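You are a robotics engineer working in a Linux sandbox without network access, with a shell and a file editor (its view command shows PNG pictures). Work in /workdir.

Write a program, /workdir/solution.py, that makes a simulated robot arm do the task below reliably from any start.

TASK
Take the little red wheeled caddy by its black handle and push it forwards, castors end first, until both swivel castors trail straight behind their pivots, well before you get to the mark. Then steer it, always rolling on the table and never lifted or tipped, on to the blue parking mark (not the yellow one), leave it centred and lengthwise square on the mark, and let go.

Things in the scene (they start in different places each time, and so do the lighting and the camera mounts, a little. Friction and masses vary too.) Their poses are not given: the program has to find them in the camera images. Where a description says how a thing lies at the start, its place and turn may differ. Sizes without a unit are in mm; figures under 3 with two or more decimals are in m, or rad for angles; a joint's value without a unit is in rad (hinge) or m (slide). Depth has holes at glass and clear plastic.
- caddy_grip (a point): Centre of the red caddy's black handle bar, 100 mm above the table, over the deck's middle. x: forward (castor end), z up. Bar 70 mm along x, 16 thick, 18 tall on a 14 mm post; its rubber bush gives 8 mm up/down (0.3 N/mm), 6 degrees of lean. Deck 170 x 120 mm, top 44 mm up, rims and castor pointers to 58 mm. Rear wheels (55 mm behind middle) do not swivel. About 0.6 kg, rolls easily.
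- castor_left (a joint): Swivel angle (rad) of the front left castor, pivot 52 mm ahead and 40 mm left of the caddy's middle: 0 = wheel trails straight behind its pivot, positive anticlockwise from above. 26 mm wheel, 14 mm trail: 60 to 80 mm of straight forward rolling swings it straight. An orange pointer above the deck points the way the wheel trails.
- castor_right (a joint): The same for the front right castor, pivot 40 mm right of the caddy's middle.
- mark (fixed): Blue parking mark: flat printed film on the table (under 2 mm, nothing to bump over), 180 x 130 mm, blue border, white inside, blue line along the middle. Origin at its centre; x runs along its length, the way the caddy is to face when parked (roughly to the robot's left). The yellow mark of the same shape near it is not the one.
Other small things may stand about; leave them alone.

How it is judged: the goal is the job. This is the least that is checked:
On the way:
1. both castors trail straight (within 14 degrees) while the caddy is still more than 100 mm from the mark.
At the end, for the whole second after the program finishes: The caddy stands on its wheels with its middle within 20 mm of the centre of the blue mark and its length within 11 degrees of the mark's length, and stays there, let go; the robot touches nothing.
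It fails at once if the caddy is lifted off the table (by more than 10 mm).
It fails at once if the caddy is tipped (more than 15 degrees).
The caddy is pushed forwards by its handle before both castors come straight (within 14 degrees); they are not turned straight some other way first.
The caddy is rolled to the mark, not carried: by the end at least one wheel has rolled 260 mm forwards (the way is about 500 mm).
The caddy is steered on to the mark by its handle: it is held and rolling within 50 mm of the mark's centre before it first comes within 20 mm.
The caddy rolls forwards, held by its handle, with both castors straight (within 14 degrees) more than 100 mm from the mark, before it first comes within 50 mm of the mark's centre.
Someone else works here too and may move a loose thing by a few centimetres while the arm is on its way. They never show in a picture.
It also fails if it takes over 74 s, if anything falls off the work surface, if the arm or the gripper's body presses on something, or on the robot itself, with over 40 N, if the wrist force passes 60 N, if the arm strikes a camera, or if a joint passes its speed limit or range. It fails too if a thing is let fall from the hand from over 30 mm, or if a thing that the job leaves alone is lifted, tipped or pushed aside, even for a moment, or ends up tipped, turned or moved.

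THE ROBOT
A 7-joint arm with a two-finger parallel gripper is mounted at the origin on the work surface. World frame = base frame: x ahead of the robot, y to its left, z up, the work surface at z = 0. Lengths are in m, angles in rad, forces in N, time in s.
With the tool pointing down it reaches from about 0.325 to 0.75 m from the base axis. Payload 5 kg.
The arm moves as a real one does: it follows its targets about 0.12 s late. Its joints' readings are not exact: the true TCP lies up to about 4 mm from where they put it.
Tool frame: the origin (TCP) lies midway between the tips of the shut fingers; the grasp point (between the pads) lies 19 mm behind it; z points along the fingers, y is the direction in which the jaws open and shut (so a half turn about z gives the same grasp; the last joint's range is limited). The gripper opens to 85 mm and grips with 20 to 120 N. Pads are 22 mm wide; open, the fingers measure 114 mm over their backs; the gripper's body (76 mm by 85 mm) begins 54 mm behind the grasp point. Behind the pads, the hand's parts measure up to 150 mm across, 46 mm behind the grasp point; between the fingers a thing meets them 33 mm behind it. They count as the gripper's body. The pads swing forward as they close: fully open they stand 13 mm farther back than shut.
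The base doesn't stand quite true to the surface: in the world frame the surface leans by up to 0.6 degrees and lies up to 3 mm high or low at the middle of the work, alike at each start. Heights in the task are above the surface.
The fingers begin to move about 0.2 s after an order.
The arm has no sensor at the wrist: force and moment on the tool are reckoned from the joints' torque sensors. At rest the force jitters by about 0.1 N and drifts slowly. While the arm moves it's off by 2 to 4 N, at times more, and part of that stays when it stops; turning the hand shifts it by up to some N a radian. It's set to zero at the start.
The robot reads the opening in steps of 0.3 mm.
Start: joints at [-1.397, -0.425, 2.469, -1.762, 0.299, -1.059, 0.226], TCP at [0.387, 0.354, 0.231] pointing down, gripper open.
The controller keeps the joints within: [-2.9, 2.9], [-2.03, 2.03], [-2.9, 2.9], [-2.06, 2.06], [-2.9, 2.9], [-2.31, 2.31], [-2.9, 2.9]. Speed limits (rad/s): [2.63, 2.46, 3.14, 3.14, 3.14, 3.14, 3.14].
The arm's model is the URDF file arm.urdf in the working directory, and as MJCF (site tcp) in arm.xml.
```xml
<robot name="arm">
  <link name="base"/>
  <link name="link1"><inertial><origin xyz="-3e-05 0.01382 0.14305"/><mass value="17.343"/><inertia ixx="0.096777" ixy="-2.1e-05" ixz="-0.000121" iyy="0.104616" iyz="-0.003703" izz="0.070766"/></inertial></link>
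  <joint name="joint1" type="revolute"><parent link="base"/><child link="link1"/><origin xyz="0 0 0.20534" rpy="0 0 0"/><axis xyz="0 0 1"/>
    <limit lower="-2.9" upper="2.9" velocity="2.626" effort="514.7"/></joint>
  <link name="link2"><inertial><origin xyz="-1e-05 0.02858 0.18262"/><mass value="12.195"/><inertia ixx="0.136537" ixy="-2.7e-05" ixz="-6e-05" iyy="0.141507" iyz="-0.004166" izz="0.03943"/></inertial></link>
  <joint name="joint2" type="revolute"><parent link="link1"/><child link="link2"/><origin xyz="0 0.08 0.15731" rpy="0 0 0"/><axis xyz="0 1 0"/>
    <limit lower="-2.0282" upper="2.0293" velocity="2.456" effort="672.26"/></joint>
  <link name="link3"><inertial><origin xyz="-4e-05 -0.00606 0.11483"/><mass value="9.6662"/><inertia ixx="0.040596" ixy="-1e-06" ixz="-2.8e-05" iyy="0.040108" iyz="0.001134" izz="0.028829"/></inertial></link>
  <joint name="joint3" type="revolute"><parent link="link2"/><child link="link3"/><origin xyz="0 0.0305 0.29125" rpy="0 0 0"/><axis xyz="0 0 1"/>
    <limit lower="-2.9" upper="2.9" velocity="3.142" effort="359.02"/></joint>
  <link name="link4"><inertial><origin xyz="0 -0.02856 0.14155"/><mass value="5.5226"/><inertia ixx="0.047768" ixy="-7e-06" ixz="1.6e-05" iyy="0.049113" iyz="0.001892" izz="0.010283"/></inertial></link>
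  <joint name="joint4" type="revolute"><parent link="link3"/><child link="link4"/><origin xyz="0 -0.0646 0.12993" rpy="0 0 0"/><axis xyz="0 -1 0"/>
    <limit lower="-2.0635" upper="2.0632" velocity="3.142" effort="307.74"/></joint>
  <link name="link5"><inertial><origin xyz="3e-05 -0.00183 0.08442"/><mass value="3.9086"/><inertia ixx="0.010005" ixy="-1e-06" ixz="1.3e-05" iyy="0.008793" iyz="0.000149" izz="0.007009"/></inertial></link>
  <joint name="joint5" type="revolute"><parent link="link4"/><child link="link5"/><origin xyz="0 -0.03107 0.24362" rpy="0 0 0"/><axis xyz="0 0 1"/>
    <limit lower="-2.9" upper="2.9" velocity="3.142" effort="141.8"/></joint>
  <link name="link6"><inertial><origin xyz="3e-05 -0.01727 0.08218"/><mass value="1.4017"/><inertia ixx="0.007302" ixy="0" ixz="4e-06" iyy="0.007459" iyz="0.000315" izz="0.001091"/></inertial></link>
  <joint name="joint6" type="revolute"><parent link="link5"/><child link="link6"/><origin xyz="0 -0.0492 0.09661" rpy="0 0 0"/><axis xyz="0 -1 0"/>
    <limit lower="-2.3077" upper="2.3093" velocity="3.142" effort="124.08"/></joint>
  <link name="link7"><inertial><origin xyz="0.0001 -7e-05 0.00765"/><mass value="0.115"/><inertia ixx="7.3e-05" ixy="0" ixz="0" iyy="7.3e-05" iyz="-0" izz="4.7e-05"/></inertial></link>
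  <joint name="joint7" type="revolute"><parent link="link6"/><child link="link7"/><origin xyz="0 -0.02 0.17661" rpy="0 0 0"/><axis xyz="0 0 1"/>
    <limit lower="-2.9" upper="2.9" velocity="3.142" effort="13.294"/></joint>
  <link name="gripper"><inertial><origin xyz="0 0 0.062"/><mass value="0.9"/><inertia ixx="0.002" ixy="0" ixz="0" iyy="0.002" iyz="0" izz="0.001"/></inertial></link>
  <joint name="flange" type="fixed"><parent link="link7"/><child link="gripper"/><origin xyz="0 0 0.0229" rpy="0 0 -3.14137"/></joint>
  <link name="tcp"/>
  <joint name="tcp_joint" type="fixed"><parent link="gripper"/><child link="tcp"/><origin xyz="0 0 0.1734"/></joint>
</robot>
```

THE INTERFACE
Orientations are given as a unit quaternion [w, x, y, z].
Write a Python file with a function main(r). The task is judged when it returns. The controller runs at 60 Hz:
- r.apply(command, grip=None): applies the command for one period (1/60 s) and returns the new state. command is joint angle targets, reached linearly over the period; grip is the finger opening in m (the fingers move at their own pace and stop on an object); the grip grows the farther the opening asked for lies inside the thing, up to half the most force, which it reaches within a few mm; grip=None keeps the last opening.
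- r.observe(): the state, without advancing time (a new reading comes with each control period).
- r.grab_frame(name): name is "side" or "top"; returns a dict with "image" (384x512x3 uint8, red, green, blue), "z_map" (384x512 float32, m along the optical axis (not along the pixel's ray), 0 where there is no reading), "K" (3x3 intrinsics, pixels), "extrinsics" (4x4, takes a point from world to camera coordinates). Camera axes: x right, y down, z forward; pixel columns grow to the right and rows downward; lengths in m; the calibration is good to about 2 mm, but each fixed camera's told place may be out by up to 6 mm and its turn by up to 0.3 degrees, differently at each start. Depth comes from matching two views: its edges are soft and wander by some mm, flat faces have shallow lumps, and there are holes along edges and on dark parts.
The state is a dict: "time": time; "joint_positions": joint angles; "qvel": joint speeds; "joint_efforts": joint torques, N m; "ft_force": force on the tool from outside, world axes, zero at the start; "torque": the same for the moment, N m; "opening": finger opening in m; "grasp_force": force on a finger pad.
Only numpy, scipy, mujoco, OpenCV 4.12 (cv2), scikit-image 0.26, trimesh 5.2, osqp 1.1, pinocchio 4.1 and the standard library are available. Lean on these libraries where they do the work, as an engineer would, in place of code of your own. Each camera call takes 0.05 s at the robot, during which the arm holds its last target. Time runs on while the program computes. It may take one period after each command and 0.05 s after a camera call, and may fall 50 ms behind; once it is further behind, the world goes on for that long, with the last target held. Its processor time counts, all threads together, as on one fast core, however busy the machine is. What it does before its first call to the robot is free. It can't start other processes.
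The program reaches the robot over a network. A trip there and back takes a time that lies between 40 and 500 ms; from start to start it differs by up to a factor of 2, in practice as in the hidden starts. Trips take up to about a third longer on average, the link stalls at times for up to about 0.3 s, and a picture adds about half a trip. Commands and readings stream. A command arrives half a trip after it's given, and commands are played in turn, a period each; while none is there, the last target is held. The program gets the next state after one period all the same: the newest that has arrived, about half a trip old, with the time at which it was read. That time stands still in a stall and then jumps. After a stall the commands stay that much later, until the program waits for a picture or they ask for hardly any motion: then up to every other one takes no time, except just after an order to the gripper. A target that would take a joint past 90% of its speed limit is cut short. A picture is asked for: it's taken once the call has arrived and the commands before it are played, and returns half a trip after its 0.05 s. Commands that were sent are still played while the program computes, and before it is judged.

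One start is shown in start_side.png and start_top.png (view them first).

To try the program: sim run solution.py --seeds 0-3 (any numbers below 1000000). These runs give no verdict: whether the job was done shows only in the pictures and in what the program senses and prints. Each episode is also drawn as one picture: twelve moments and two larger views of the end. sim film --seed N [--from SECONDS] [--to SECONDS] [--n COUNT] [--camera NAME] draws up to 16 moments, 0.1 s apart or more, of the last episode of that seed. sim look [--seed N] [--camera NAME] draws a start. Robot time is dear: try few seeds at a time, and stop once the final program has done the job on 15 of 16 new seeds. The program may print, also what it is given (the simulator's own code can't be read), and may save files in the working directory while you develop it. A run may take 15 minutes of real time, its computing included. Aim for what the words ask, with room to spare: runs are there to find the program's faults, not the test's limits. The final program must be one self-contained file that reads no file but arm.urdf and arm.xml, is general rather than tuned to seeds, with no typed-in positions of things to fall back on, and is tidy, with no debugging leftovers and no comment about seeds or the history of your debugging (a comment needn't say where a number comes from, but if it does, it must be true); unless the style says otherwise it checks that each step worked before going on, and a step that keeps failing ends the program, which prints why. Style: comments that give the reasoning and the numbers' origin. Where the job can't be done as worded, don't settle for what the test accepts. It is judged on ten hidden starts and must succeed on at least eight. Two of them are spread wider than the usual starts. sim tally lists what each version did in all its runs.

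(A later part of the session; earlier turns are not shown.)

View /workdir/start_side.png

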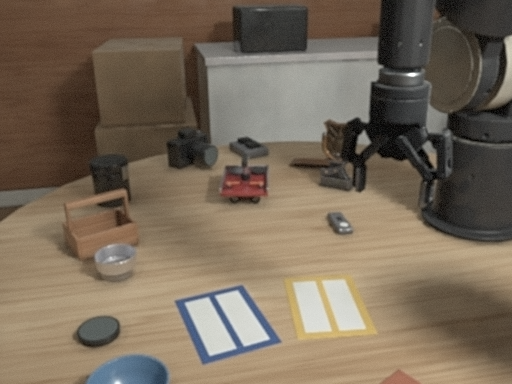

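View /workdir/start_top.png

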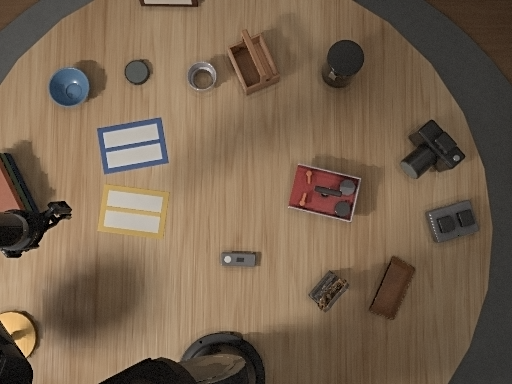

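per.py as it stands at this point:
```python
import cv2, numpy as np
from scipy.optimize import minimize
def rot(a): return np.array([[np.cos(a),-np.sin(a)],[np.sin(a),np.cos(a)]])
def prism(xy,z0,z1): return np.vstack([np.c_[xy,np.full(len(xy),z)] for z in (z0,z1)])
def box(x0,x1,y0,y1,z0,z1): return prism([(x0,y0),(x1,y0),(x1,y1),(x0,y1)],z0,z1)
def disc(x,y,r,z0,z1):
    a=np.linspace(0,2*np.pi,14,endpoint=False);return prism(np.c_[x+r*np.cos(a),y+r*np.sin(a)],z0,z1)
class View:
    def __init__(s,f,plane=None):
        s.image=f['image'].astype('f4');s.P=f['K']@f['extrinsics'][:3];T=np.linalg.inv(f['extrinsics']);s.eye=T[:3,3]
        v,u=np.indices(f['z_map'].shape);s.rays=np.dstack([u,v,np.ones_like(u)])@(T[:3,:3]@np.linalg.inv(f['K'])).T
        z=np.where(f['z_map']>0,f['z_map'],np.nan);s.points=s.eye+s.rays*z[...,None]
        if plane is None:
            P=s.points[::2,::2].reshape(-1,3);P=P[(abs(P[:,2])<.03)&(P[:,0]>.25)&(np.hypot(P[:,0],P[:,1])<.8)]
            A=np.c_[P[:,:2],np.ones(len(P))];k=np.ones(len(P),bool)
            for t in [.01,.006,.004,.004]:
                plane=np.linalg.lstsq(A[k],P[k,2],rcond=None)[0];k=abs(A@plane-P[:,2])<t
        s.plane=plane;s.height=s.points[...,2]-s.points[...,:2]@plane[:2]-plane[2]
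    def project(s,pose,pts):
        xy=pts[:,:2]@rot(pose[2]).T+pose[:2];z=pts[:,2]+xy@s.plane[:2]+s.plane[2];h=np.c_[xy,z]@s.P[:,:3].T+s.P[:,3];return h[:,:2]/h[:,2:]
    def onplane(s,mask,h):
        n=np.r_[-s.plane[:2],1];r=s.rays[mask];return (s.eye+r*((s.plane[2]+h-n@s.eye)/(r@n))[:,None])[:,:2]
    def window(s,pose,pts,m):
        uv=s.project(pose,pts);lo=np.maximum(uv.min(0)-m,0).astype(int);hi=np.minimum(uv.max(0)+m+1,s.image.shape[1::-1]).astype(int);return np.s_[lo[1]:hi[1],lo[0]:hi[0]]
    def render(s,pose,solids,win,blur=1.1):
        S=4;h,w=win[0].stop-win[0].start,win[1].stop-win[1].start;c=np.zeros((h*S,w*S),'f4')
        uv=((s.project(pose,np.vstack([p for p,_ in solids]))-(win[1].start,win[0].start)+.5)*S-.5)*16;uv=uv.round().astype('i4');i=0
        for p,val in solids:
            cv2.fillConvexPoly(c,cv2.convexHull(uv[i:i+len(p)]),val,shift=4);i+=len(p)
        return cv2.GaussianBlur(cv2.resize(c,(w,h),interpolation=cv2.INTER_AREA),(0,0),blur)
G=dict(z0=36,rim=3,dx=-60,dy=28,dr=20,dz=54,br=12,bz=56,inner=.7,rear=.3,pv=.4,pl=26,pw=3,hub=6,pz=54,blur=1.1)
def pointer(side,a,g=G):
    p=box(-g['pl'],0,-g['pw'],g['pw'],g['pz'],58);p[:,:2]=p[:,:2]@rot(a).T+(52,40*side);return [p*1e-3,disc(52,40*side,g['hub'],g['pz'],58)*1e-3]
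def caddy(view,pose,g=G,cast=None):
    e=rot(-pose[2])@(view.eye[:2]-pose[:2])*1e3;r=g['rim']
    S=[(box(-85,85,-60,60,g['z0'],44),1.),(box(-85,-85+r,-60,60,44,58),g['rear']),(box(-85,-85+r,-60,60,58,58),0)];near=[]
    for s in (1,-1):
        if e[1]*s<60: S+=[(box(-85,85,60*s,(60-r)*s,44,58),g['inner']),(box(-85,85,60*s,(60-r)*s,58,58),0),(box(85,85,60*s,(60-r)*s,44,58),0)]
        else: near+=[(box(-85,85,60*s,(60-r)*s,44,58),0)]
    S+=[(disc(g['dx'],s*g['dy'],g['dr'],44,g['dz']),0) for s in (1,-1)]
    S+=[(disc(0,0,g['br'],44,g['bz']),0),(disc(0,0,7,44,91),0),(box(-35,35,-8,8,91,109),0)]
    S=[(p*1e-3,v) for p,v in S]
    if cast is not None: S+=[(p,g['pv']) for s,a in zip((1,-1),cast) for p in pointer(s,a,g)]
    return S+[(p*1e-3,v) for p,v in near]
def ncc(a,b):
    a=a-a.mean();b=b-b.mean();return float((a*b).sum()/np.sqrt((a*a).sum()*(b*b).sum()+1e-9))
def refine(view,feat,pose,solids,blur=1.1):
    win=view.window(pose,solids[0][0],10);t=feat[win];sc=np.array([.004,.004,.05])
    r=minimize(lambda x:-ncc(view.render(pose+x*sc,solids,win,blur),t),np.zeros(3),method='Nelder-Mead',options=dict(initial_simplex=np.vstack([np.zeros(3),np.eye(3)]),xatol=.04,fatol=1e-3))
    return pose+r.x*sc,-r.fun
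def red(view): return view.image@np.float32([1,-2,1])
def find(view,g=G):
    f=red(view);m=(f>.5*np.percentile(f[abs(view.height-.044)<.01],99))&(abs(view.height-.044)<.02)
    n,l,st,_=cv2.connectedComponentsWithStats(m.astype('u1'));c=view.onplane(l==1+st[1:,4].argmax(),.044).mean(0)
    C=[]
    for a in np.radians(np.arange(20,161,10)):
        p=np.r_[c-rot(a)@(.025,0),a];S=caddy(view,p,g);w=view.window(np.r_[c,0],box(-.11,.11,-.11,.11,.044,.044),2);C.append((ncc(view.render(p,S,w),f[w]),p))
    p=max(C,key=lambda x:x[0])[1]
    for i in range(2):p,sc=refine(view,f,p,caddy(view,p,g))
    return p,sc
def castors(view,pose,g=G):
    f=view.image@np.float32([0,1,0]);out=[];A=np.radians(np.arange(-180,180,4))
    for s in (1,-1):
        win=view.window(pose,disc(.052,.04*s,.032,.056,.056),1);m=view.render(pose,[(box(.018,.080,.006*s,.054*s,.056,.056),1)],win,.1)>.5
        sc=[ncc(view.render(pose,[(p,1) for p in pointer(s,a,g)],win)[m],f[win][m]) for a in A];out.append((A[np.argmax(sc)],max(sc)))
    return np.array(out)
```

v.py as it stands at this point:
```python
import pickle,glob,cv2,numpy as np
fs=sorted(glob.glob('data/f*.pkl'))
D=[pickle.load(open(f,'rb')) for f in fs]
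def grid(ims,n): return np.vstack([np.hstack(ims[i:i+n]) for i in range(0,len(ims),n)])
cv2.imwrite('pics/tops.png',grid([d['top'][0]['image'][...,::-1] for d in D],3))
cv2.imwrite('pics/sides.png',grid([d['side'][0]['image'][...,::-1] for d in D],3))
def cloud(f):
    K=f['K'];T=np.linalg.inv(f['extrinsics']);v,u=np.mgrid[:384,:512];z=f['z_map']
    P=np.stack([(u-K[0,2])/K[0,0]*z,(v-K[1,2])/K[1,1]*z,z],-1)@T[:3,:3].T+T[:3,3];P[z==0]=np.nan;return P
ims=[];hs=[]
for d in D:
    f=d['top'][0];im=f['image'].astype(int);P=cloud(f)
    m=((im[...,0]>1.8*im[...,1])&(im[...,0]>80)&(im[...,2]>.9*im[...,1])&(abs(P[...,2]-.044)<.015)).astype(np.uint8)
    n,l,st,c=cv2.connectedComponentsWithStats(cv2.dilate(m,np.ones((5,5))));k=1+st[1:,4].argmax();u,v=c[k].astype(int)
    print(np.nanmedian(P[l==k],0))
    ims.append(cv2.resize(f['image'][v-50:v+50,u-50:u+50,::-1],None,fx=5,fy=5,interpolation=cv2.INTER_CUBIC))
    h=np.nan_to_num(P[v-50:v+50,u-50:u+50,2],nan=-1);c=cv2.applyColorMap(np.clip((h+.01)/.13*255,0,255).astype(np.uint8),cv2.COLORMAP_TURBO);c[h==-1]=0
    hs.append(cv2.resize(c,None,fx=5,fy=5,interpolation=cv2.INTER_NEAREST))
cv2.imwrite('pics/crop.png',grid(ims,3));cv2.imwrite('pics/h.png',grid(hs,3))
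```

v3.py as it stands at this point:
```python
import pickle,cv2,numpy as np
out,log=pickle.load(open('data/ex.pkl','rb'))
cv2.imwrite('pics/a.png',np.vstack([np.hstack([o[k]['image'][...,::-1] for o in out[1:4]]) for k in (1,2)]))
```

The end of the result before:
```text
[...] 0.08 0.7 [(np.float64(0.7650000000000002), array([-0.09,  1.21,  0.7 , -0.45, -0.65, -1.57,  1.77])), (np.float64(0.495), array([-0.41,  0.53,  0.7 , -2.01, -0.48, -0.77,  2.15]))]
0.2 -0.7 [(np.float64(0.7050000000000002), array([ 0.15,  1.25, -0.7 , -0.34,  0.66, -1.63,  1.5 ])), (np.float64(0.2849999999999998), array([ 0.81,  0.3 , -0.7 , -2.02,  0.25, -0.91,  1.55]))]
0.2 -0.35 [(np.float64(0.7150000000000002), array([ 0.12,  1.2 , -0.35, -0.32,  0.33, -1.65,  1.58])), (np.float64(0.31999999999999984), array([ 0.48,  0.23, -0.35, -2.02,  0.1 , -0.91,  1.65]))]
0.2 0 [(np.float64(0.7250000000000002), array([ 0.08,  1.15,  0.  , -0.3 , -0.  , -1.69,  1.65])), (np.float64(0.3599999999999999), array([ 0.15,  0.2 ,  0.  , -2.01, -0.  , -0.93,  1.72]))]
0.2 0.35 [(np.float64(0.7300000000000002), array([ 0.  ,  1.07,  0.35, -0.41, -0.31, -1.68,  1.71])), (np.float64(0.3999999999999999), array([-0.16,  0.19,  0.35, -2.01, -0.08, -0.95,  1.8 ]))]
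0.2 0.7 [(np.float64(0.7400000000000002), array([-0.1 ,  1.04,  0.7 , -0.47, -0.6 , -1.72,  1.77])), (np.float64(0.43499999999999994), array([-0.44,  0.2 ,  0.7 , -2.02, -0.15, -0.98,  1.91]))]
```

```bash
cd /workdir; cat > solution.py <<'E'
"""Roll the red caddy by its handle on to the blue parking mark.

Plan
  1. Survey with the top camera while the arm is out of its way: caddy, mark, clutter.
  2. Bring the hand over the handle. From here on the arm hides the caddy from above, so
     the side camera takes over. It sees hand, caddy and mark in one picture, so its own
     mounting error can be measured on the hand and taken out.
  3. Grip the bar and push straight ahead until the pointers show both castors trailing.
  4. Steer along a curve that the fixed rear wheels can roll, look again, roll on to the mark.
  5. Let go, rise, and check the result.

A pose is (x, y, heading) of a thing's middle on the table. Units are m, rad, N and s.
"""
import itertools
import os

import cv2
import mujoco
import numpy as np
from scipy.interpolate import BPoly
from scipy.optimize import minimize
from scipy.spatial import cKDTree
from scipy.spatial.transform import Rotation

RATE = 60

# From the task description.
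DECK_TOP = 0.044
BAR_THICKNESS = 0.016
REAR_AXLE = 0.055                  # behind the caddy's middle
PIVOT_X, PIVOT_Y = 0.052, 0.040    # castor pivots
GRIP_HEIGHT = 0.100 - 0.019        # TCP height that puts the pads' middle on the bar's middle
HAND_RADIUS = 0.038                # the gripper's body is 76 mm across
OPEN = 0.085

HOVER_HEIGHT = 0.145               # fingertips over 30 mm above the bar's top (109 mm)
TRAVEL_HEIGHT = 0.24               # about the starting height, above the clutter
REACH = (0.34, 0.75)               # radii at which Arm.solve has a posture at GRIP_HEIGHT
FIRST_PUSH = 0.095                 # the castors need 60 to 80 mm
EXTRA_PUSH = 0.020                 # added for as long as they are not seen straight
STRAIGHT = np.radians(9)           # 14 degrees are allowed; the rest is for reading error
STEERING_ROOM = 0.18               # castors must be straight this far out (the task says 100 mm)
LEAD_IN = 0.060                    # last look and last straight, outside the 50 mm ring
PARKED = (0.006, np.radians(3))    # aimed for while holding; 20 mm and 11 degrees are allowed
LEFT_PARKED = (0.012, np.radians(6))   # accepted once let go
ROLL_SPEED = 0.06                  # mean; slow, so a stall of the link is only a small jolt
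FORCE_LIMIT = 18.0                 # change in one move: well over the 2 to 4 N error, under 40 N
GOOD_FIT = 0.8                     # correlation of picture and model; a true fit gives over 0.9
GOOD_POINTER = 0.5                 # the same for a pointer, which is only some pixels long


class Failure(Exception):
    """A step did not work; the text says why."""


# ------------------------------------------------------------------------------ geometry

def rot(angle):
    c, s = np.cos(angle), np.sin(angle)
    return np.array([[c, -s], [s, c]])


def wrap(angle):
    return (angle + np.pi) % (2 * np.pi) - np.pi


def ahead(pose, distance):
    """The pose (or poses) moved along its own heading."""
    heading = pose[..., 2]
    return pose + distance * np.stack([np.cos(heading), np.sin(heading), 0 * heading], -1)


def gap(a, b):
    """Distance and angle between two poses."""
    return np.linalg.norm(a[:2] - b[:2]), abs(wrap(a[2] - b[2]))


def within(a, b, tolerance):
    return bool(np.all(np.less(gap(a, b), tolerance)))


def prism(outline, z0, z1):
    return np.vstack([np.c_[outline, np.full(len(outline), z)] for z in (z0, z1)])


def box(x0, x1, y0, y1, z0, z1):
    return prism([(x0, y0), (x1, y0), (x1, y1), (x0, y1)], z0, z1)


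def disc(x, y, radius, z0, z1):
    a = np.linspace(0, 2 * np.pi, 14, endpoint=False)
    return prism(np.c_[x + radius * np.cos(a), y + radius * np.sin(a)], z0, z1)


# ---------------------------------------------------------------------------- perception
# Depth edges wander by some mm, so depth only picks things out and gives the table plane.
# Poses come from drawing a model of the thing and matching it with the colour picture.
# A model is a list of (corners of a convex solid, shade), drawn in order. Sizes that the
# task does not give were fitted to camera pictures.

CADDY_HULL = box(-0.085, 0.085, -0.06, 0.06, 0.036, 0.058)
MARK_MODEL = [(box(-0.090, 0.090, -0.065, 0.065, 0.001, 0.001), -1.0),   # blue film
              (box(-0.075, 0.075, 0.006, 0.050, 0.001, 0.001), 1.0),     # white panels
              (box(-0.075, 0.075, -0.006, -0.050, 0.001, 0.001), 1.0)]
COLOUR_BLUR = 2.3                  # pixels, fitted: the cameras blur colour more than brightness
BRIGHTNESS_BLUR = 0.7


def caddy_model(pose, eye):
    """The caddy as seen from eye, shaded by how red it looks."""
    eye_y = (rot(-pose[2]) @ (eye[:2] - pose[:2]))[1]
    solids = [(box(-0.085, 0.085, -0.06, 0.06, 0.036, DECK_TOP), 1.0),
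              (box(-0.085, -0.080, -0.06, 0.06, DECK_TOP, 0.058), 0.2),
              (box(-0.085, -0.080, -0.06, 0.06, 0.058, 0.058), 0.0)]
    near_rims = []
    for side in (1, -1):
        y0, y1 = 0.055 * side, 0.060 * side
        rim = box(-0.085, 0.085, y0, y1, DECK_TOP, 0.058)
        if eye_y * side < 0.06:    # its shiny inner face is in view and mirrors the deck
            solids += [(rim, 0.55), (box(-0.085, 0.085, y0, y1, 0.058, 0.058), 0.0),
                       (box(0.085, 0.085, y0, y1, DECK_TOP, 0.058), 0.0)]
        else:
            near_rims.append((rim, 0.0))
    not_red = [disc(-0.056, 0.0285, 0.0215, DECK_TOP, 0.052),    # two round things on the deck
               disc(-0.056, -0.0285, 0.0215, DECK_TOP, 0.052),
               disc(0, 0, 0.010, DECK_TOP, 0.061),               # bush, post and bar
               disc(0, 0, 0.007, DECK_TOP, 0.091),
               box(-0.035, 0.035, -0.008, 0.008, 0.091, 0.109)]
    return solids + [(solid, 0.0) for solid in not_red] + near_rims


def pointer_model(side, angle):
    """The pointer of the left (side 1) or right (side -1) castor."""
    needle = box(-0.026, 0, -0.002, 0.002, 0.055, 0.060)
    needle[:, :2] = needle[:, :2] @ rot(angle).T + (PIVOT_X, PIVOT_Y * side)
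    return [(needle, 1.0), (disc(PIVOT_X, PIVOT_Y * side, 0.006, 0.054, 0.060), 1.0)]


def correlation(a, b):
    """Blind to gain and offset, and so to the lighting."""
    a, b = a - a.mean(), b - b.mean()
    return float((a * b).sum() / np.sqrt((a * a).sum() * (b * b).sum() + 1e-9))


def blobs(mask, count):
    """The largest connected patches of a mask, as masks."""
    _, labels, stats, _ = cv2.connectedComponentsWithStats(mask.astype(np.uint8))
    areas = stats[1:, cv2.CC_STAT_AREA]
    return [labels == i + 1 for i in np.argsort(-areas)[:count] if areas[i] > 60]


class View:
    """One camera picture. Its results carry that camera's mounting error."""

    def __init__(self, frame, plane=None):
        image = frame["image"].astype(np.float32)
        self.brightness = image @ np.float32([0.3, 0.6, 0.1])
        self.redness = image @ np.float32([1, -2, 1])     # near zero on wood, grey and white
        self.blueness = image @ np.float32([-1, 0, 1])
        self.projection = frame["K"] @ frame["extrinsics"][:3]
        to_world = np.linalg.inv(frame["extrinsics"])
        self.eye = to_world[:3, 3]
        v, u = np.indices(frame["z_map"].shape)
        self.rays = np.dstack([u, v, np.ones_like(u)]) @ (to_world[:3, :3] @ np.linalg.inv(frame["K"])).T
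        self.depth = np.where(frame["z_map"] > 0, frame["z_map"], np.nan)
        self.points = self.eye + self.rays * self.depth[..., None]
        self.plane = self.fit_table() if plane is None else plane
        self.height = self.points[..., 2] - self.points[..., :2] @ self.plane[:2] - self.plane[2]

    def fit_table(self):
        """(a, b, c) of z = ax + by + c, trimmed down to twice the depth noise of 2 mm."""
        p = self.points[::2, ::2].reshape(-1, 3)
        p = p[(abs(p[:, 2]) < 0.03) & (p[:, 0] > 0.25) & (np.hypot(p[:, 0], p[:, 1]) < 0.8)]
        if len(p) < 1000:
            raise Failure("the table is not in view")
        basis, keep = np.c_[p[:, :2], np.ones(len(p))], np.ones(len(p), bool)
        for band in (0.010, 0.006, 0.004, 0.004):
            plane = np.linalg.lstsq(basis[keep], p[keep, 2], rcond=None)[0]
            keep = abs(basis @ plane - p[:, 2]) < band
        return plane

    def project(self, pose, corners):
        xy = corners[:, :2] @ rot(pose[2]).T + pose[:2]
        z = corners[:, 2] + xy @ self.plane[:2] + self.plane[2]
        h = np.c_[xy, z] @ self.projection[:, :3].T + self.projection[:, 3]
        return h[:, :2] / h[:, 2:]

    def on_table(self, mask, height):
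        """Where the masked pixels' rays meet a level above the table."""
        normal, rays = np.r_[-self.plane[:2], 1], self.rays[mask]
        length = (self.plane[2] + height - normal @ self.eye) / (rays @ normal)
        return self.eye[:2] + rays[:, :2] * length[:, None]

    def window(self, pose, corners, margin):
        uv, size = self.project(pose, corners), np.array(self.depth.shape[::-1])
        lo = np.clip(uv.min(0) - margin, 0, size - 2).astype(int)
        hi = np.clip(uv.max(0) + margin + 1, lo + 2, size).astype(int)
        return np.s_[lo[1]:hi[1], lo[0]:hi[0]]

    def draw(self, pose, model, window, blur):
        """The model's picture in a window, drawn 4 times too large to resolve parts of a pixel."""
        rows, cols = window
        size = (cols.stop - cols.start, rows.stop - rows.start)
        canvas = np.zeros((4 * size[1], 4 * size[0]), np.float32)
        for corners, shade in model:
            uv = (self.project(pose, corners) - (cols.start, rows.start) + 0.5) * 4 - 0.5
            cv2.fillConvexPoly(canvas, cv2.convexHull(np.int32(np.round(uv * 16))), shade, shift=4)
        return cv2.GaussianBlur(cv2.resize(canvas, size, interpolation=cv2.INTER_AREA), (0, 0), blur)

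    def fit(self, picture, pose, model, margin, blur):
        """The nearby pose at which the model matches best, and the correlation there."""
        window, step = self.window(pose, model[0][0], margin), np.array([0.004, 0.004, 0.05])
        best = minimize(lambda x: -correlation(self.draw(pose + x * step, model, window, blur), picture[window]),
                        np.zeros(3), method="Nelder-Mead",
                        options=dict(initial_simplex=np.eye(4, 3, -1), xatol=0.04, fatol=1e-3))
        return pose + best.x * step, -best.fun

    def caddy(self, headings):
        """The caddy's pose, searched from the given headings; None if it is not seen."""
        at_deck = abs(self.height - DECK_TOP) < 0.02
        for blob in blobs(at_deck & (self.redness > 0.5 * np.percentile(self.redness[at_deck], 99.5)), 3):
            centre = np.r_[self.on_table(blob, DECK_TOP).mean(0), 0]
            window = self.window(centre, box(-0.11, 0.11, -0.11, 0.11, DECK_TOP, DECK_TOP), 2)
            # The rear of the deck is covered, so the red patch lies ahead of the middle.
            guesses = [ahead(centre + (0, 0, heading), -0.025) for heading in headings]
            pose = max(guesses, key=lambda p: correlation(
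                self.draw(p, caddy_model(p, self.eye), window, COLOUR_BLUR), self.redness[window]))
            for _ in range(2):
                pose, score = self.fit(self.redness, pose, caddy_model(pose, self.eye), 10, COLOUR_BLUR)
            if score > GOOD_FIT:
                return pose
        return None

    def mark(self):
        """The blue mark's pose, facing the robot's left; None if it is not seen."""
        flat_blue = (self.blueness > 5) & ~(abs(self.height) > 0.012)    # keeps holes in the depth
        for blob in blobs(flat_blue, 3):
            centre, sides, degrees = cv2.minAreaRect(np.float32(self.on_table(blob, 0.001)))
            if abs(max(sides) - 0.18) > 0.03 or abs(min(sides) - 0.13) > 0.03:
                continue
            heading = np.radians(degrees + (90 if sides[0] < sides[1] else 0)) % np.pi
            # Shade 0 stands for the table, which is about 2/3 of the way from blue to white.
            model = [(corners, shade - 0.35) for corners, shade in MARK_MODEL]
            pose, score = self.fit(self.brightness, np.r_[centre, heading], model, 2, BRIGHTNESS_BLUR)
            if score > GOOD_FIT:
                return pose
        return None

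    def castors(self, pose):
        """Swivel angles (left, right) read from the pointers; nan where one can't be read."""
        angles, found = np.radians(np.arange(-180, 180, 2)), []
        for side in (1, -1):
            patch = box(0.018, 0.080, 0.006 * side, 0.054 * side, 0.056, 0.056)    # all it can sweep
            window = self.window(pose, patch, 1)
            inside = self.draw(pose, [(patch, 1.0)], window, 0.1) > 0.5
            scores = [correlation(self.draw(pose, pointer_model(side, a), window, BRIGHTNESS_BLUR)[inside],
                                  self.brightness[window][inside]) for a in angles]
            found.append(angles[np.argmax(scores)] if max(scores) > GOOD_POINTER else np.nan)
        return np.array(found)

    def hand_offset(self, tcp):
        """What to add to this (side) camera's x, y to get the arm's; None if the hand is not seen.

        Hand and wrist are round from 125 to 280 mm above the TCP. The middle of their outline
        gives the error across the line of sight, the body's near face the error along it.
        """
        sight = (tcp[:2] - self.eye[:2]) / np.linalg.norm(tcp[:2] - self.eye[:2])
        axes = np.array([sight, (-sight[1], sight[0])])
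        along, across = np.moveaxis((self.points[..., :2] - tcp[:2]) @ axes.T, -1, 0)
        up = self.points[..., 2] - tcp[2]
        wrist = (up > 0.125) & (up < 0.28) & (abs(along) < 0.07) & (abs(across) < 0.07)
        if wrist.sum() < 400:
            return None
        middle = across[wrist].mean()
        face = wrist & (up < 0.16) & (abs(across - middle) < 0.010)
        if face.sum() < 20:
            return None
        return -np.array([np.median(along[face]) + HAND_RADIUS, middle]) @ axes

    def clutter(self, caddy):
        """x, y of all that stands on the table lower than the hand, but for the caddy."""
        standing = (self.height > 0.007) & (self.height < 0.13)
        # Soft depth edges smear points along the line of sight. Even the table, seen at a
        # slant from the side, recedes by only about 5 mm a pixel.
        standing &= np.hypot(*np.gradient(self.depth)) < 0.010
        whole = np.s_[0:standing.shape[0], 0:standing.shape[1]]
        standing &= self.draw(caddy, [(box(-0.10, 0.10, -0.075, 0.075, 0, 0.13), 1.0)], whole, 2.0) < 0.05
        standing = cv2.morphologyEx(standing.astype(np.uint8), cv2.MORPH_OPEN, np.ones((3, 3), np.uint8))
        return self.points[standing > 0][:, :2]


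# ------------------------------------------------------------------------------ planning

# The caddy's front and sides in steps of about 10 mm, 5 mm proud of the deck's sides.
OUTLINE = np.array([(x, y) for x in np.linspace(-0.085, 0.085, 18) for y in (-0.065, 0.065)]
                   + [(0.085, y) for y in np.linspace(-0.055, 0.055, 12)])
WANTED_CLEARANCE = 0.035
LEAST_CLEARANCE = 0.006            # just over half the outline's step: nothing slips through it


def clearance(poses, clutter):
    """Least distance from the caddy to the clutter (a k-d tree), up to WANTED_CLEARANCE."""
    points = np.vstack([OUTLINE @ rot(p[2]).T + p[:2] for p in poses])
    return min(clutter.query(points, distance_upper_bound=WANTED_CLEARANCE)[0].min(), WANTED_CLEARANCE)


def straight_path(start, distance):
    return np.linspace(start, ahead(start, distance), 20)


def curved_path(start, goal, clutter):
    """Caddy poses from start to goal: the gentlest curve that is in reach and clear of things.

    The rear wheels can't slide sideways, so the curve is the track of the rear axle and the
    heading is its tangent. Three control points in line at each end of the Bezier curve make
    it begin and end without turning, as the straight castors stand.
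    """
    first, last = ahead(start, -REAR_AXLE), ahead(goal, -REAR_AXLE)
    chord = last[:2] - first[:2]
    length, t = np.linalg.norm(chord), np.linspace(0, 1, 121)
    shares, options = np.linspace(0.15, 0.65, 6), []
    for out, back, bulge in itertools.product(shares, shares, np.linspace(-0.6, 0.6, 7)):
        head = [ahead(first, k * out * length)[:2] for k in (0, 0.5, 1)]
        tail = [ahead(last, -k * back * length)[:2] for k in (1, 0.5, 0)]
        middle = (head[2] + tail[0]) / 2 + bulge * rot(np.pi / 2) @ chord
        curve = BPoly(np.array(head + [middle] + tail)[:, None], [0, 1])
        track, tangent = curve(t), curve(t, 1)
        heading = np.unwrap(np.arctan2(tangent[:, 1], tangent[:, 0]))
        poses = ahead(np.c_[track, heading - heading[0] + start[2]], REAR_AXLE)
        radius = np.hypot(poses[:, 0], poses[:, 1])
        if REACH[0] < radius.min() and radius.max() < REACH[1]:
            bending = np.sum(np.diff(heading) ** 2 / np.linalg.norm(np.diff(track, axis=0), axis=1))
            options.append((bending, poses))
    best_cost, best = np.inf, None
    for bending, poses in sorted(options, key=lambda option: option[0]):
        if bending > best_cost:
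            break
        room = clearance(poses[::4], clutter)
        # 10 mm less room weighs as much as half a radian of turn at a radius of 0.1 m.
        cost = bending + 500 * (WANTED_CLEARANCE - room)
        if room > LEAST_CLEARANCE and cost < best_cost:
            best_cost, best = cost, poses
    if best is None:
        raise Failure("there is no way to the mark that is clear and within reach")
    return best


# ----------------------------------------------------------------------------------- arm

def ease(duration):
    """Progress from 0 to 1 for each control period, beginning and ending at rest."""
    t = np.linspace(0, 1, int(duration * RATE) + 1)[1:]
    return t * t * (3 - 2 * t)


class Arm:
    """Moves the tool, pointing down. A target is (x, y, z, yaw of the tool's x axis)."""

    def __init__(self, robot):
        path = os.path.join(os.path.dirname(os.path.abspath(__file__)), "arm.xml")
        self.model = mujoco.MjModel.from_xml_path(path if os.path.exists(path) else "arm.xml")
        self.data = mujoco.MjData(self.model)
        self.robot = robot
        self.joints = np.array(robot.observe()["joint_positions"])
        self.target = None

    def forward(self, joints):
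        self.data.qpos[:] = joints
        mujoco.mj_kinematics(self.model, self.data)
        return self.data.site_xpos[0].copy(), self.data.site_xmat[0].reshape(3, 3)

    def solve(self, target, joints):
        """Newton's method from the given joints.

        Joint 3 takes up the spare freedom. Because of the links' side offsets, turning it one
        way lets the arm reach closer in and the other way farther out, so it follows the radius.
        """
        joints, free, jacobian = joints.copy(), [0, 1, 3, 4, 5, 6], np.zeros((6, 7))
        joints[2] = 2.5 * (np.hypot(target[0], target[1]) - 0.59)
        c, s = np.cos(target[3]), np.sin(target[3])
        wanted = np.array([[c, s, 0], [s, -c, 0], [0, 0, -1]])
        for _ in range(50):
            position, axes = self.forward(joints)
            error = np.r_[target[:3] - position, Rotation.from_matrix(wanted @ axes.T).as_rotvec()]
            if abs(error).max() < 1e-5:
                if np.all(abs(joints) < self.model.jnt_range[:, 1] - 0.01):
                    return joints
                break
            mujoco.mj_comPos(self.model, self.data)
            mujoco.mj_jacSite(self.model, self.data, jacobian[:3], jacobian[3:], 0)
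            step = np.linalg.lstsq(jacobian[:, free], error, rcond=None)[0]
            joints[free] += step / max(1, abs(step).max() / 0.3)
        raise Failure(f"the arm can't reach {np.round(target, 3)}")

    def play(self, trajectory, openings=itertools.repeat(None)):
        """Stream joint targets, and stop if the hand runs into something."""
        before = np.array(self.robot.observe()["ft_force"])
        for joints, opening in zip(trajectory, openings):
            state = self.robot.apply(joints, opening)
            self.joints = joints
            if np.linalg.norm(state["ft_force"] - before) > FORCE_LIMIT:
                raise Failure("the hand met an unexpected force")

    def hold(self, duration):
        self.play([self.joints] * int(duration * RATE))

    def set_fingers(self, opening, duration):
        """A slow ramp, so that the pads don't knock the free-rolling caddy."""
        ramp = np.linspace(self.robot.observe()["opening"], opening, int(duration * RATE))
        self.play([self.joints] * len(ramp), ramp)
        self.hold(0.4)             # the fingers start 0.2 s late

    def swing_to(self, target):
        """From the start posture, in joint space: the TCP arcs up and over the table."""
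        bearing = np.arctan2(target[1], target[0])
        goal = self.solve(target, np.array([bearing, 0.6, 0, -1.5, 0, -1.05, wrap(bearing - target[3])]))
        change = goal - self.joints
        self.play(self.joints + np.outer(ease(abs(change).max() / 0.8), change))
        self.target = target

    def follow(self, targets, speed):
        """Move through targets at a mean speed; a radian of turn counts as 0.1 m."""
        targets = np.vstack([self.target, targets])
        steps = np.linalg.norm(np.diff(targets, axis=0) * (1, 1, 1, 0.1), axis=1)
        travelled = np.r_[0, np.cumsum(steps + 1e-9)]
        progress = travelled[-1] * ease(0.4 + travelled[-1] / speed)
        trajectory = [self.joints]
        for target in np.transpose([np.interp(progress, travelled, column) for column in targets.T]):
            trajectory.append(self.solve(target, trajectory[-1]))
        # Solved in full beforehand: the stream never waits, and no move is begun that can't be ended.
        self.play(trajectory)
        self.target = targets[-1]


# ---------------------------------------------------------------------------------- task

class Job:
    """Poses named seen or ending in _seen are the side camera's; the rest are the arm's."""

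    def __init__(self, robot):
        self.robot = robot
        self.arm = Arm(robot)
        self.side_plane = None     # the table as the side camera sees it
        self.table = None          # best estimate of the table plane
        self.offset = np.zeros(3)  # side camera's poses + offset = the arm's poses
        self.caddy = self.mark_seen = self.clutter = None
        self.flip = 0.0            # tool yaw - caddy heading: 0 or a half turn
        self.holding = False

    @property
    def mark(self):
        return self.mark_seen + self.offset

    def find(self, camera, what, search):
        """Take pictures until search finds the thing in one. Returns the view and the find."""
        for _ in range(3):
            self.arm.hold(0.3)     # the arm runs 0.12 s behind its targets
            view = View(self.robot.grab_frame(camera), self.side_plane if camera == "side" else None)
            found = search(view)
            if found is not None:
                return view, found
        raise Failure(f"the {camera} camera can't find the {what}")

    def look(self):
        """A side view and the caddy's pose in it, wherever it may have been moved to."""
        headings = self.caddy[2] + np.radians(np.arange(-40, 41, 10))
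        return self.find("side", "caddy", lambda view: view.caddy(headings))

    def tool_at(self, pose, height):
        """The tool target over a caddy pose. It keeps its height above the leaning table."""
        return np.r_[pose[:2], self.table @ np.r_[pose[:2], 1] + height, pose[2] + self.flip]

    def survey(self):
        any_heading = np.radians(np.arange(-90, 270, 10))
        top, self.caddy = self.find("top", "caddy", lambda view: view.caddy(any_heading))
        side, self.mark_seen = self.find("side", "blue mark", View.mark)
        self.side_plane = side.plane
        # Each camera's tilt is out by up to 0.3 degrees; their mean is better than either.
        self.table = (top.plane + side.plane) / 2
        self.clutter = cKDTree(top.clutter(self.caddy))
        # Of the two equal grasps take the one that leaves the last joint more room on the way.
        route = curved_path(ahead(self.caddy, FIRST_PUSH), ahead(self.mark, -LEAD_IN), self.clutter)
        route = np.vstack([self.caddy, route, self.mark])
        last_joint = np.arctan2(route[:, 1], route[:, 0]) - route[:, 2]
        self.flip = min((0.0, -np.pi), key=lambda flip: abs(last_joint - flip).max())
        print(f"caddy at {np.round(self.caddy, 3)}, mark at {np.round(self.mark, 3)}, "
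              f"castors at {np.degrees(top.castors(self.caddy)).round()} degrees")

    def approach(self):
        above = self.tool_at(self.caddy, TRAVEL_HEIGHT)
        above[:2] *= min(1, 0.65 / np.linalg.norm(above[:2]))    # the reach is shorter up here
        self.arm.swing_to(above)
        self.arm.follow(self.tool_at(self.caddy, HOVER_HEIGHT), 0.12)

    def sight_hand(self):
        """Measure the side camera's error, as the mean of two pictures of the hand."""
        sightings = [self.find("side", "hand", lambda view: view.hand_offset(self.arm.target[:3]))[1]
                     for _ in range(2)]
        self.offset[:2] = np.mean(sightings, axis=0)

    def grip(self):
        """Take the bar. Someone may move the caddy, so look before each step towards it."""
        for _ in range(4):
            view, seen = self.look()
            self.caddy = seen + self.offset
            clutter = view.clutter(seen) + self.offset[:2]
            self.arm.follow(self.tool_at(self.caddy, HOVER_HEIGHT), 0.10)
            if not within(self.look()[1], seen, (0.008, np.radians(5))):
                continue
            self.arm.follow(self.tool_at(self.caddy, GRIP_HEIGHT), 0.08)
            if within(self.look()[1], seen, (0.005, np.radians(4))):
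                self.arm.set_fingers(0.008, 1.6)     # 8 mm inside the bar gives the full grip
                self.holding = True
                self.arm.hold(0.4)
                if self.bar_in_hand():
                    # The side camera adds whatever was moved since the survey.
                    self.clutter = cKDTree(np.vstack([self.clutter.data, clutter]))
                    self.look_while_holding()
                    return
            self.let_go()
        raise Failure("could not get hold of the handle")

    def bar_in_hand(self):
        state = self.robot.observe()
        return abs(state["opening"] - BAR_THICKNESS) < 0.004 and state["grasp_force"] > 5

    def look_while_holding(self):
        """Check that the caddy follows the hand, and renew the camera's offset from it."""
        view, seen = self.look()
        if not self.bar_in_hand() or not within(seen + self.offset, self.caddy, (0.02, np.radians(8))):
            raise Failure("the caddy has slipped in the hand")
        self.offset = self.caddy - seen
        return view, seen

    def roll(self, poses):
        self.arm.follow([self.tool_at(pose, GRIP_HEIGHT) for pose in poses], ROLL_SPEED)
        self.caddy = poses[-1]

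    def roll_straight(self, distance):
        path = straight_path(self.caddy, distance)
        if clearance(path[1:], self.clutter) <= LEAST_CLEARANCE:
            raise Failure("something stands in the caddy's way")
        self.roll(path)

    def straighten_castors(self):
        push = FIRST_PUSH
        for _ in range(6):
            if gap(ahead(self.caddy, push), self.mark)[0] < STEERING_ROOM:
                break
            self.roll_straight(push)
            view, seen = self.look_while_holding()
            angles = view.castors(seen)
            print(f"castors at {np.degrees(angles).round()} degrees, "
                  f"{1000 * gap(self.caddy, self.mark)[0]:.0f} mm from the mark")
            if np.all(abs(angles) < STRAIGHT):
                return
            push = EXTRA_PUSH
        raise Failure("the castors were not seen straight in the room there is before the mark")

    def park(self):
        """Steer to a spot square in front of the mark, look again, and roll on to it."""
        self.roll(curved_path(self.caddy, ahead(self.mark, -LEAD_IN), self.clutter))
        for attempt in range(3):
            if attempt:
                self.roll_straight(-LEAD_IN)
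            self.look_while_holding()
            self.roll(curved_path(self.caddy, self.mark, self.clutter))
            if within(self.look_while_holding()[1], self.mark_seen, PARKED):
                return
        raise Failure("could not bring the caddy square on to the mark")

    def let_go(self):
        self.holding = False
        if self.robot.observe()["opening"] < OPEN - 0.005:
            self.arm.set_fingers(OPEN, 1.2)
            self.arm.hold(0.3)
            if self.robot.observe()["opening"] < 0.06:
                raise Failure("the fingers did not open")
        self.arm.follow(self.arm.target + (0, 0, HOVER_HEIGHT - GRIP_HEIGHT, 0), 0.08)

    def check_result(self):
        seen = self.look()[1]
        distance, angle = gap(seen, self.mark_seen)
        report = f"{1000 * distance:.1f} mm and {np.degrees(angle):.1f} degrees from the mark"
        if not within(seen, self.mark_seen, LEFT_PARKED):
            raise Failure("once let go, the caddy stands " + report)
        print("parked " + report)


def main(r):
    job = Job(r)
    try:
        job.survey()
        job.approach()
        job.sight_hand()
        job.grip()
        job.straighten_castors()
        job.park()
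        job.let_go()
        job.check_result()
    except Failure as failure:
        print("stopped:", failure)
        if job.holding:
            job.arm.robot.apply(job.arm.joints, OPEN)
E
cat > t5.py <<'E'
from solution import *
import pickle,glob,time
np.set_printoptions(precision=1,suppress=True,linewidth=150)
U=[1e3,1e3,180/np.pi]
_f=View.fit
def fit(s,*a):
    r=_f(s,*a);print('   fit %.3f'%r[1],end='');return r
View.fit=fit
for f in sorted(glob.glob('data/f*.pkl')):
    d=pickle.load(open(f,'rb'));t=time.process_time();T=View(d['top'][0]);S=View(d['side'][0])
    c=T.caddy(np.radians(np.arange(-90,270,10)));cs=S.caddy(c[2]+np.radians(np.arange(-40,41,10)));m=T.mark();ms=S.mark();print()
    print(c*U,(cs-c)*U,m*U,(ms-m)*U,np.degrees(T.castors(c)),np.degrees(S.castors(cs)))
    a,b=T.clutter(c),S.clutter(cs);k=cKDTree(np.vstack([a,b]));p=curved_path(ahead(c,.095),ahead(m,-.06),k);print(clearance(p,k),clearance(straight_path(c,.095),k),np.degrees([p[:,2].min(),p[:,2].max()]),time.process_time()-t)
    im=np.full((450,600,3),255,'u1');px=lambda q:np.c_[300-q[:,1]*400,420-q[:,0]*400].astype(int)
    for q,col in ((a,(255,0,0)),(b,(0,0,255)),(np.vstack([OUTLINE@rot(x[2]).T+x[:2] for x in [c,*p[::10],m]]),(0,150,0))):
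        for u in px(q):cv2.circle(im,tuple(map(int,u)),0,col)
    globals().setdefault('I',[]).append(im)
cv2.imwrite('pics/a.png',np.vstack([np.hstack(I[:3]),np.hstack(I[3:6])]))
E
OMP_NUM_THREADS=1 python3 t5.py
```

View /workdir/pics/a.png

```text
   fit 0.981   fit 0.981   fit 0.971   fit 0.971   fit 0.960   fit 0.979
[ 538.4 -325.9   67.3] [ 4.5 -9.5 -0.6] [618.  225.6 100.3] [  6.  -11.6  -0.1] [ 108. -102.] [100. -92.]
0.035 0.035 [ 67.3 100.3] 0.29173834099999996
   fit 0.980   fit 0.980   fit 0.975   fit 0.975   fit 0.955   fit 0.986
[ 555.3 -196.9  111. ] [-2.7  3.2  0.7] [454.6 205.1  78.6] [-5.8 -0.8  0.3] [ 42. -66.] [ 42. -66.]
0.035 0.035 [ 78.6 127.3] 0.278231286
   fit 0.984   fit 0.984   fit 0.972   fit 0.973   fit 0.953   fit 0.976
[ 531.7 -400.1   88.1] [ 0.4 17.4  0.3] [618.1 214.5  91.6] [-0.2  9.5  0.2] [ 96. -68.] [ 82. -58.]
0.035 0.02711400588804963 [73.5 91.6] 0.26851916900000006
   fit 0.982   fit 0.983   fit 0.966   fit 0.967   fit 0.955   fit 0.985
[ 496.9 -394.5   87.3] [1.2 1.6 1.7] [443.4 208.2  80.5] [-2.  -1.9  0.2] [102. -92.] [ 94. -82.]
0.028754123220331006 0.035 [ 80.5 103.4] 0.275559621
   fit 0.985   fit 0.985   fit 0.975   fit 0.975   fit 0.960   fit 0.985
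[ 589.9 -330.1   91.6] [ 4.2 11.5  1.1] [617.1 213.7  84.9] [-0.5  4.5  0.3] [122. -46.] [112. -42.]
0.035 0.035 [84.9 91.6] 0.25486007099999997
   fit 0.983   fit 0.984   fit 0.978   fit 0.978   fit 0.942   fit 0.986
[ 535.4 -167.7   87.2] [ 2.8 -5.4  0.5] [457.6 228.   80.2] [-0.6 -6.1  0.3] [108. -44.] [106. -42.]
Traceback (most recent call last):
  File "/workdir/t5.py", line 13, in <module>
    a,b=T.clutter(c),S.clutter(cs);k=cKDTree(np.vstack([a,b]));p=curved_path(ahead(c,.095),ahead(m,-.06),k);print(clearance(p,k),clearance(straight_path(c,.095),k),np.degrees([p[:,2].min(),p[:,2].max()]),time.process_time()-t)
                                                                 ~~~~~~~~~~~^^^^^^^^^^^^^^^^^^^^^^^^^^^^^^^
  File "/workdir/solution.py", line 344, in curved_path
    raise Failure("there is no way to the mark that is clear and within reach")
solution.Failure: there is no way to the mark that is clear and within reach
```

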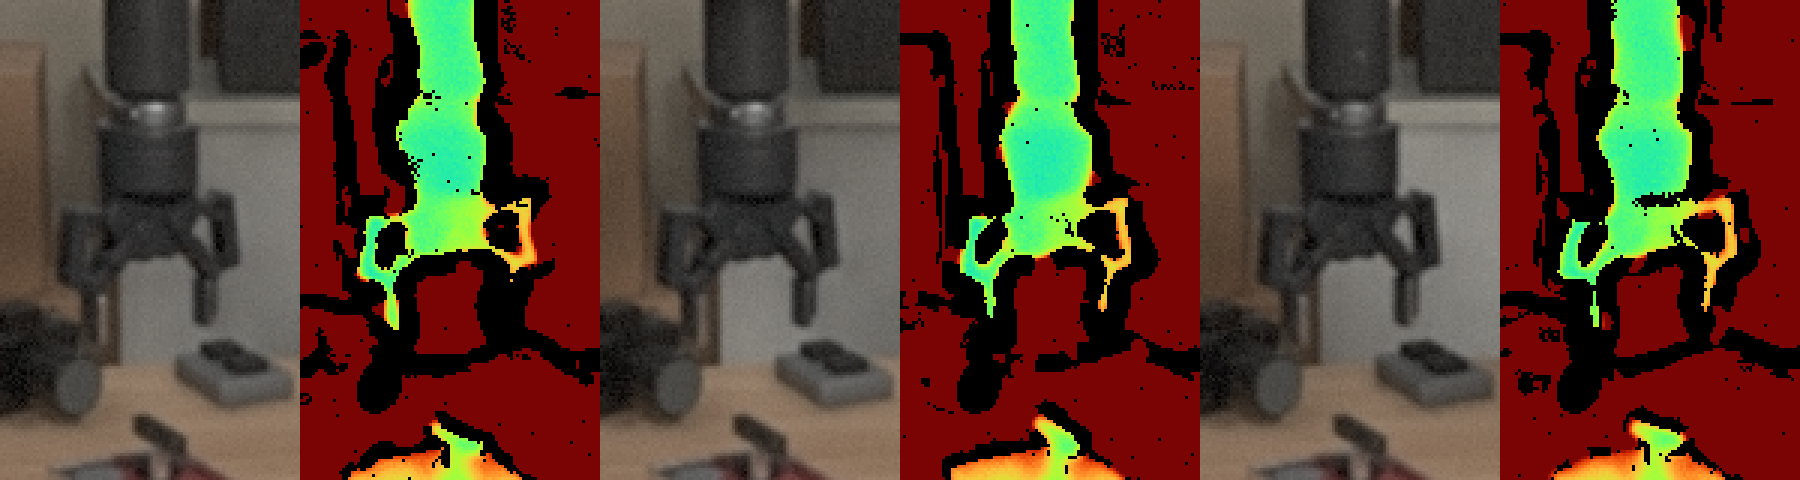

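```bash
cd /workdir; sed -i 's/p=curved_path(ahead(c,.095),ahead(m,-.06),k)/p=curved_path(ahead(c,.095),ahead(m,-.06),cKDTree(a))/' t5.py; OMP_NUM_THREADS=1 python3 t5.py | tail -2
```

View /workdir/pics/a.png

```text
   fit 0.983   fit 0.984   fit 0.978   fit 0.978   fit 0.942   fit 0.986
[ 535.4 -167.7   87.2] [ 2.8 -5.4  0.5] [457.6 228.   80.2] [-0.6 -6.1  0.3] [108. -44.] [106. -42.]
Traceback (most recent call last):
  File "/workdir/t5.py", line 13, in <module>
    a,b=T.clutter(c),S.clutter(cs);k=cKDTree(np.vstack([a,b]));p=curved_path(ahead(c,.095),ahead(m,-.06),cKDTree(a));print(clearance(p,k),clearance(straight_path(c,.095),k),np.degrees([p[:,2].min(),p[:,2].max()]),time.process_time()-t)
                                                                 ~~~~~~~~~~~^^^^^^^^^^^^^^^^^^^^^^^^^^^^^^^^^^^^^^^^
  File "/workdir/solution.py", line 344, in curved_path
    raise Failure("there is no way to the mark that is clear and within reach")
solution.Failure: there is no way to the mark that is clear and within reach
```

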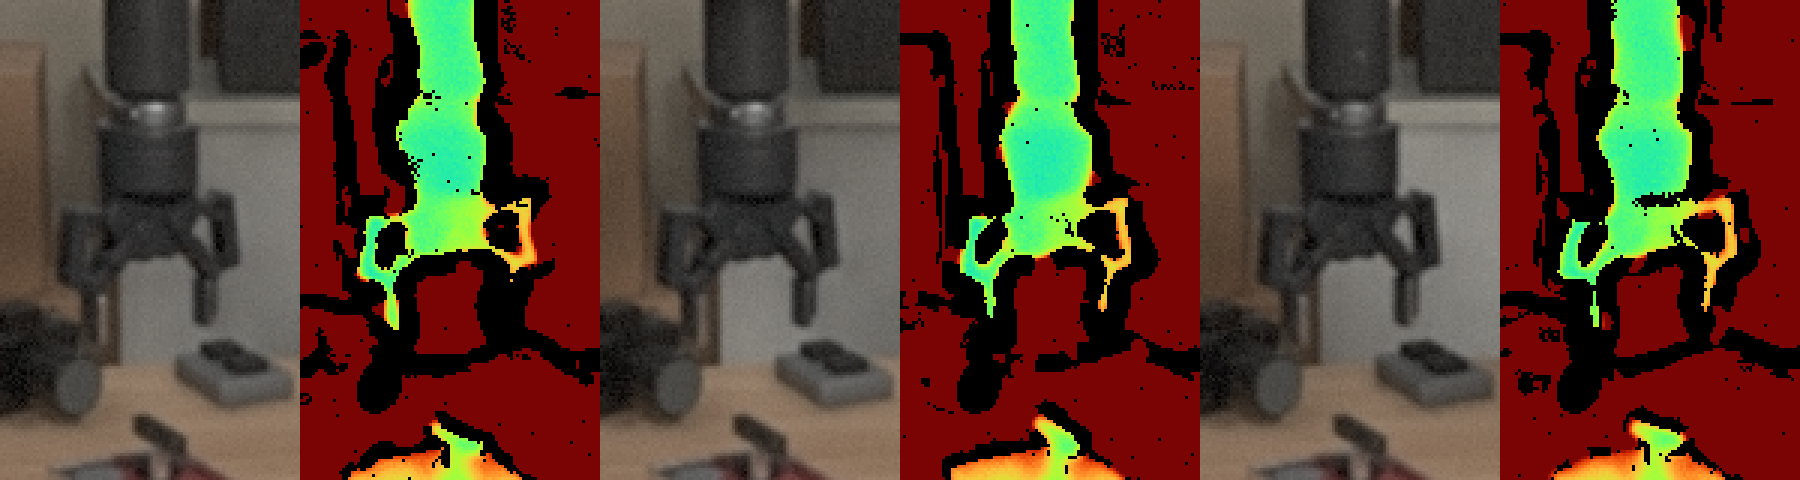

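```bash
cd /workdir; sed -i 's/cKDTree(a))/cKDTree([[9,9]]))/' t5.py; OMP_NUM_THREADS=1 python3 t5.py | tail -2
```

View /workdir/pics/a.png

```text
[ 535.4 -167.7   87.2] [ 2.8 -5.4  0.5] [457.6 228.   80.2] [-0.6 -6.1  0.3] [108. -44.] [106. -42.]
0.00012584191778467147 0.035 [ 80.2 127.7] 0.256576492
```

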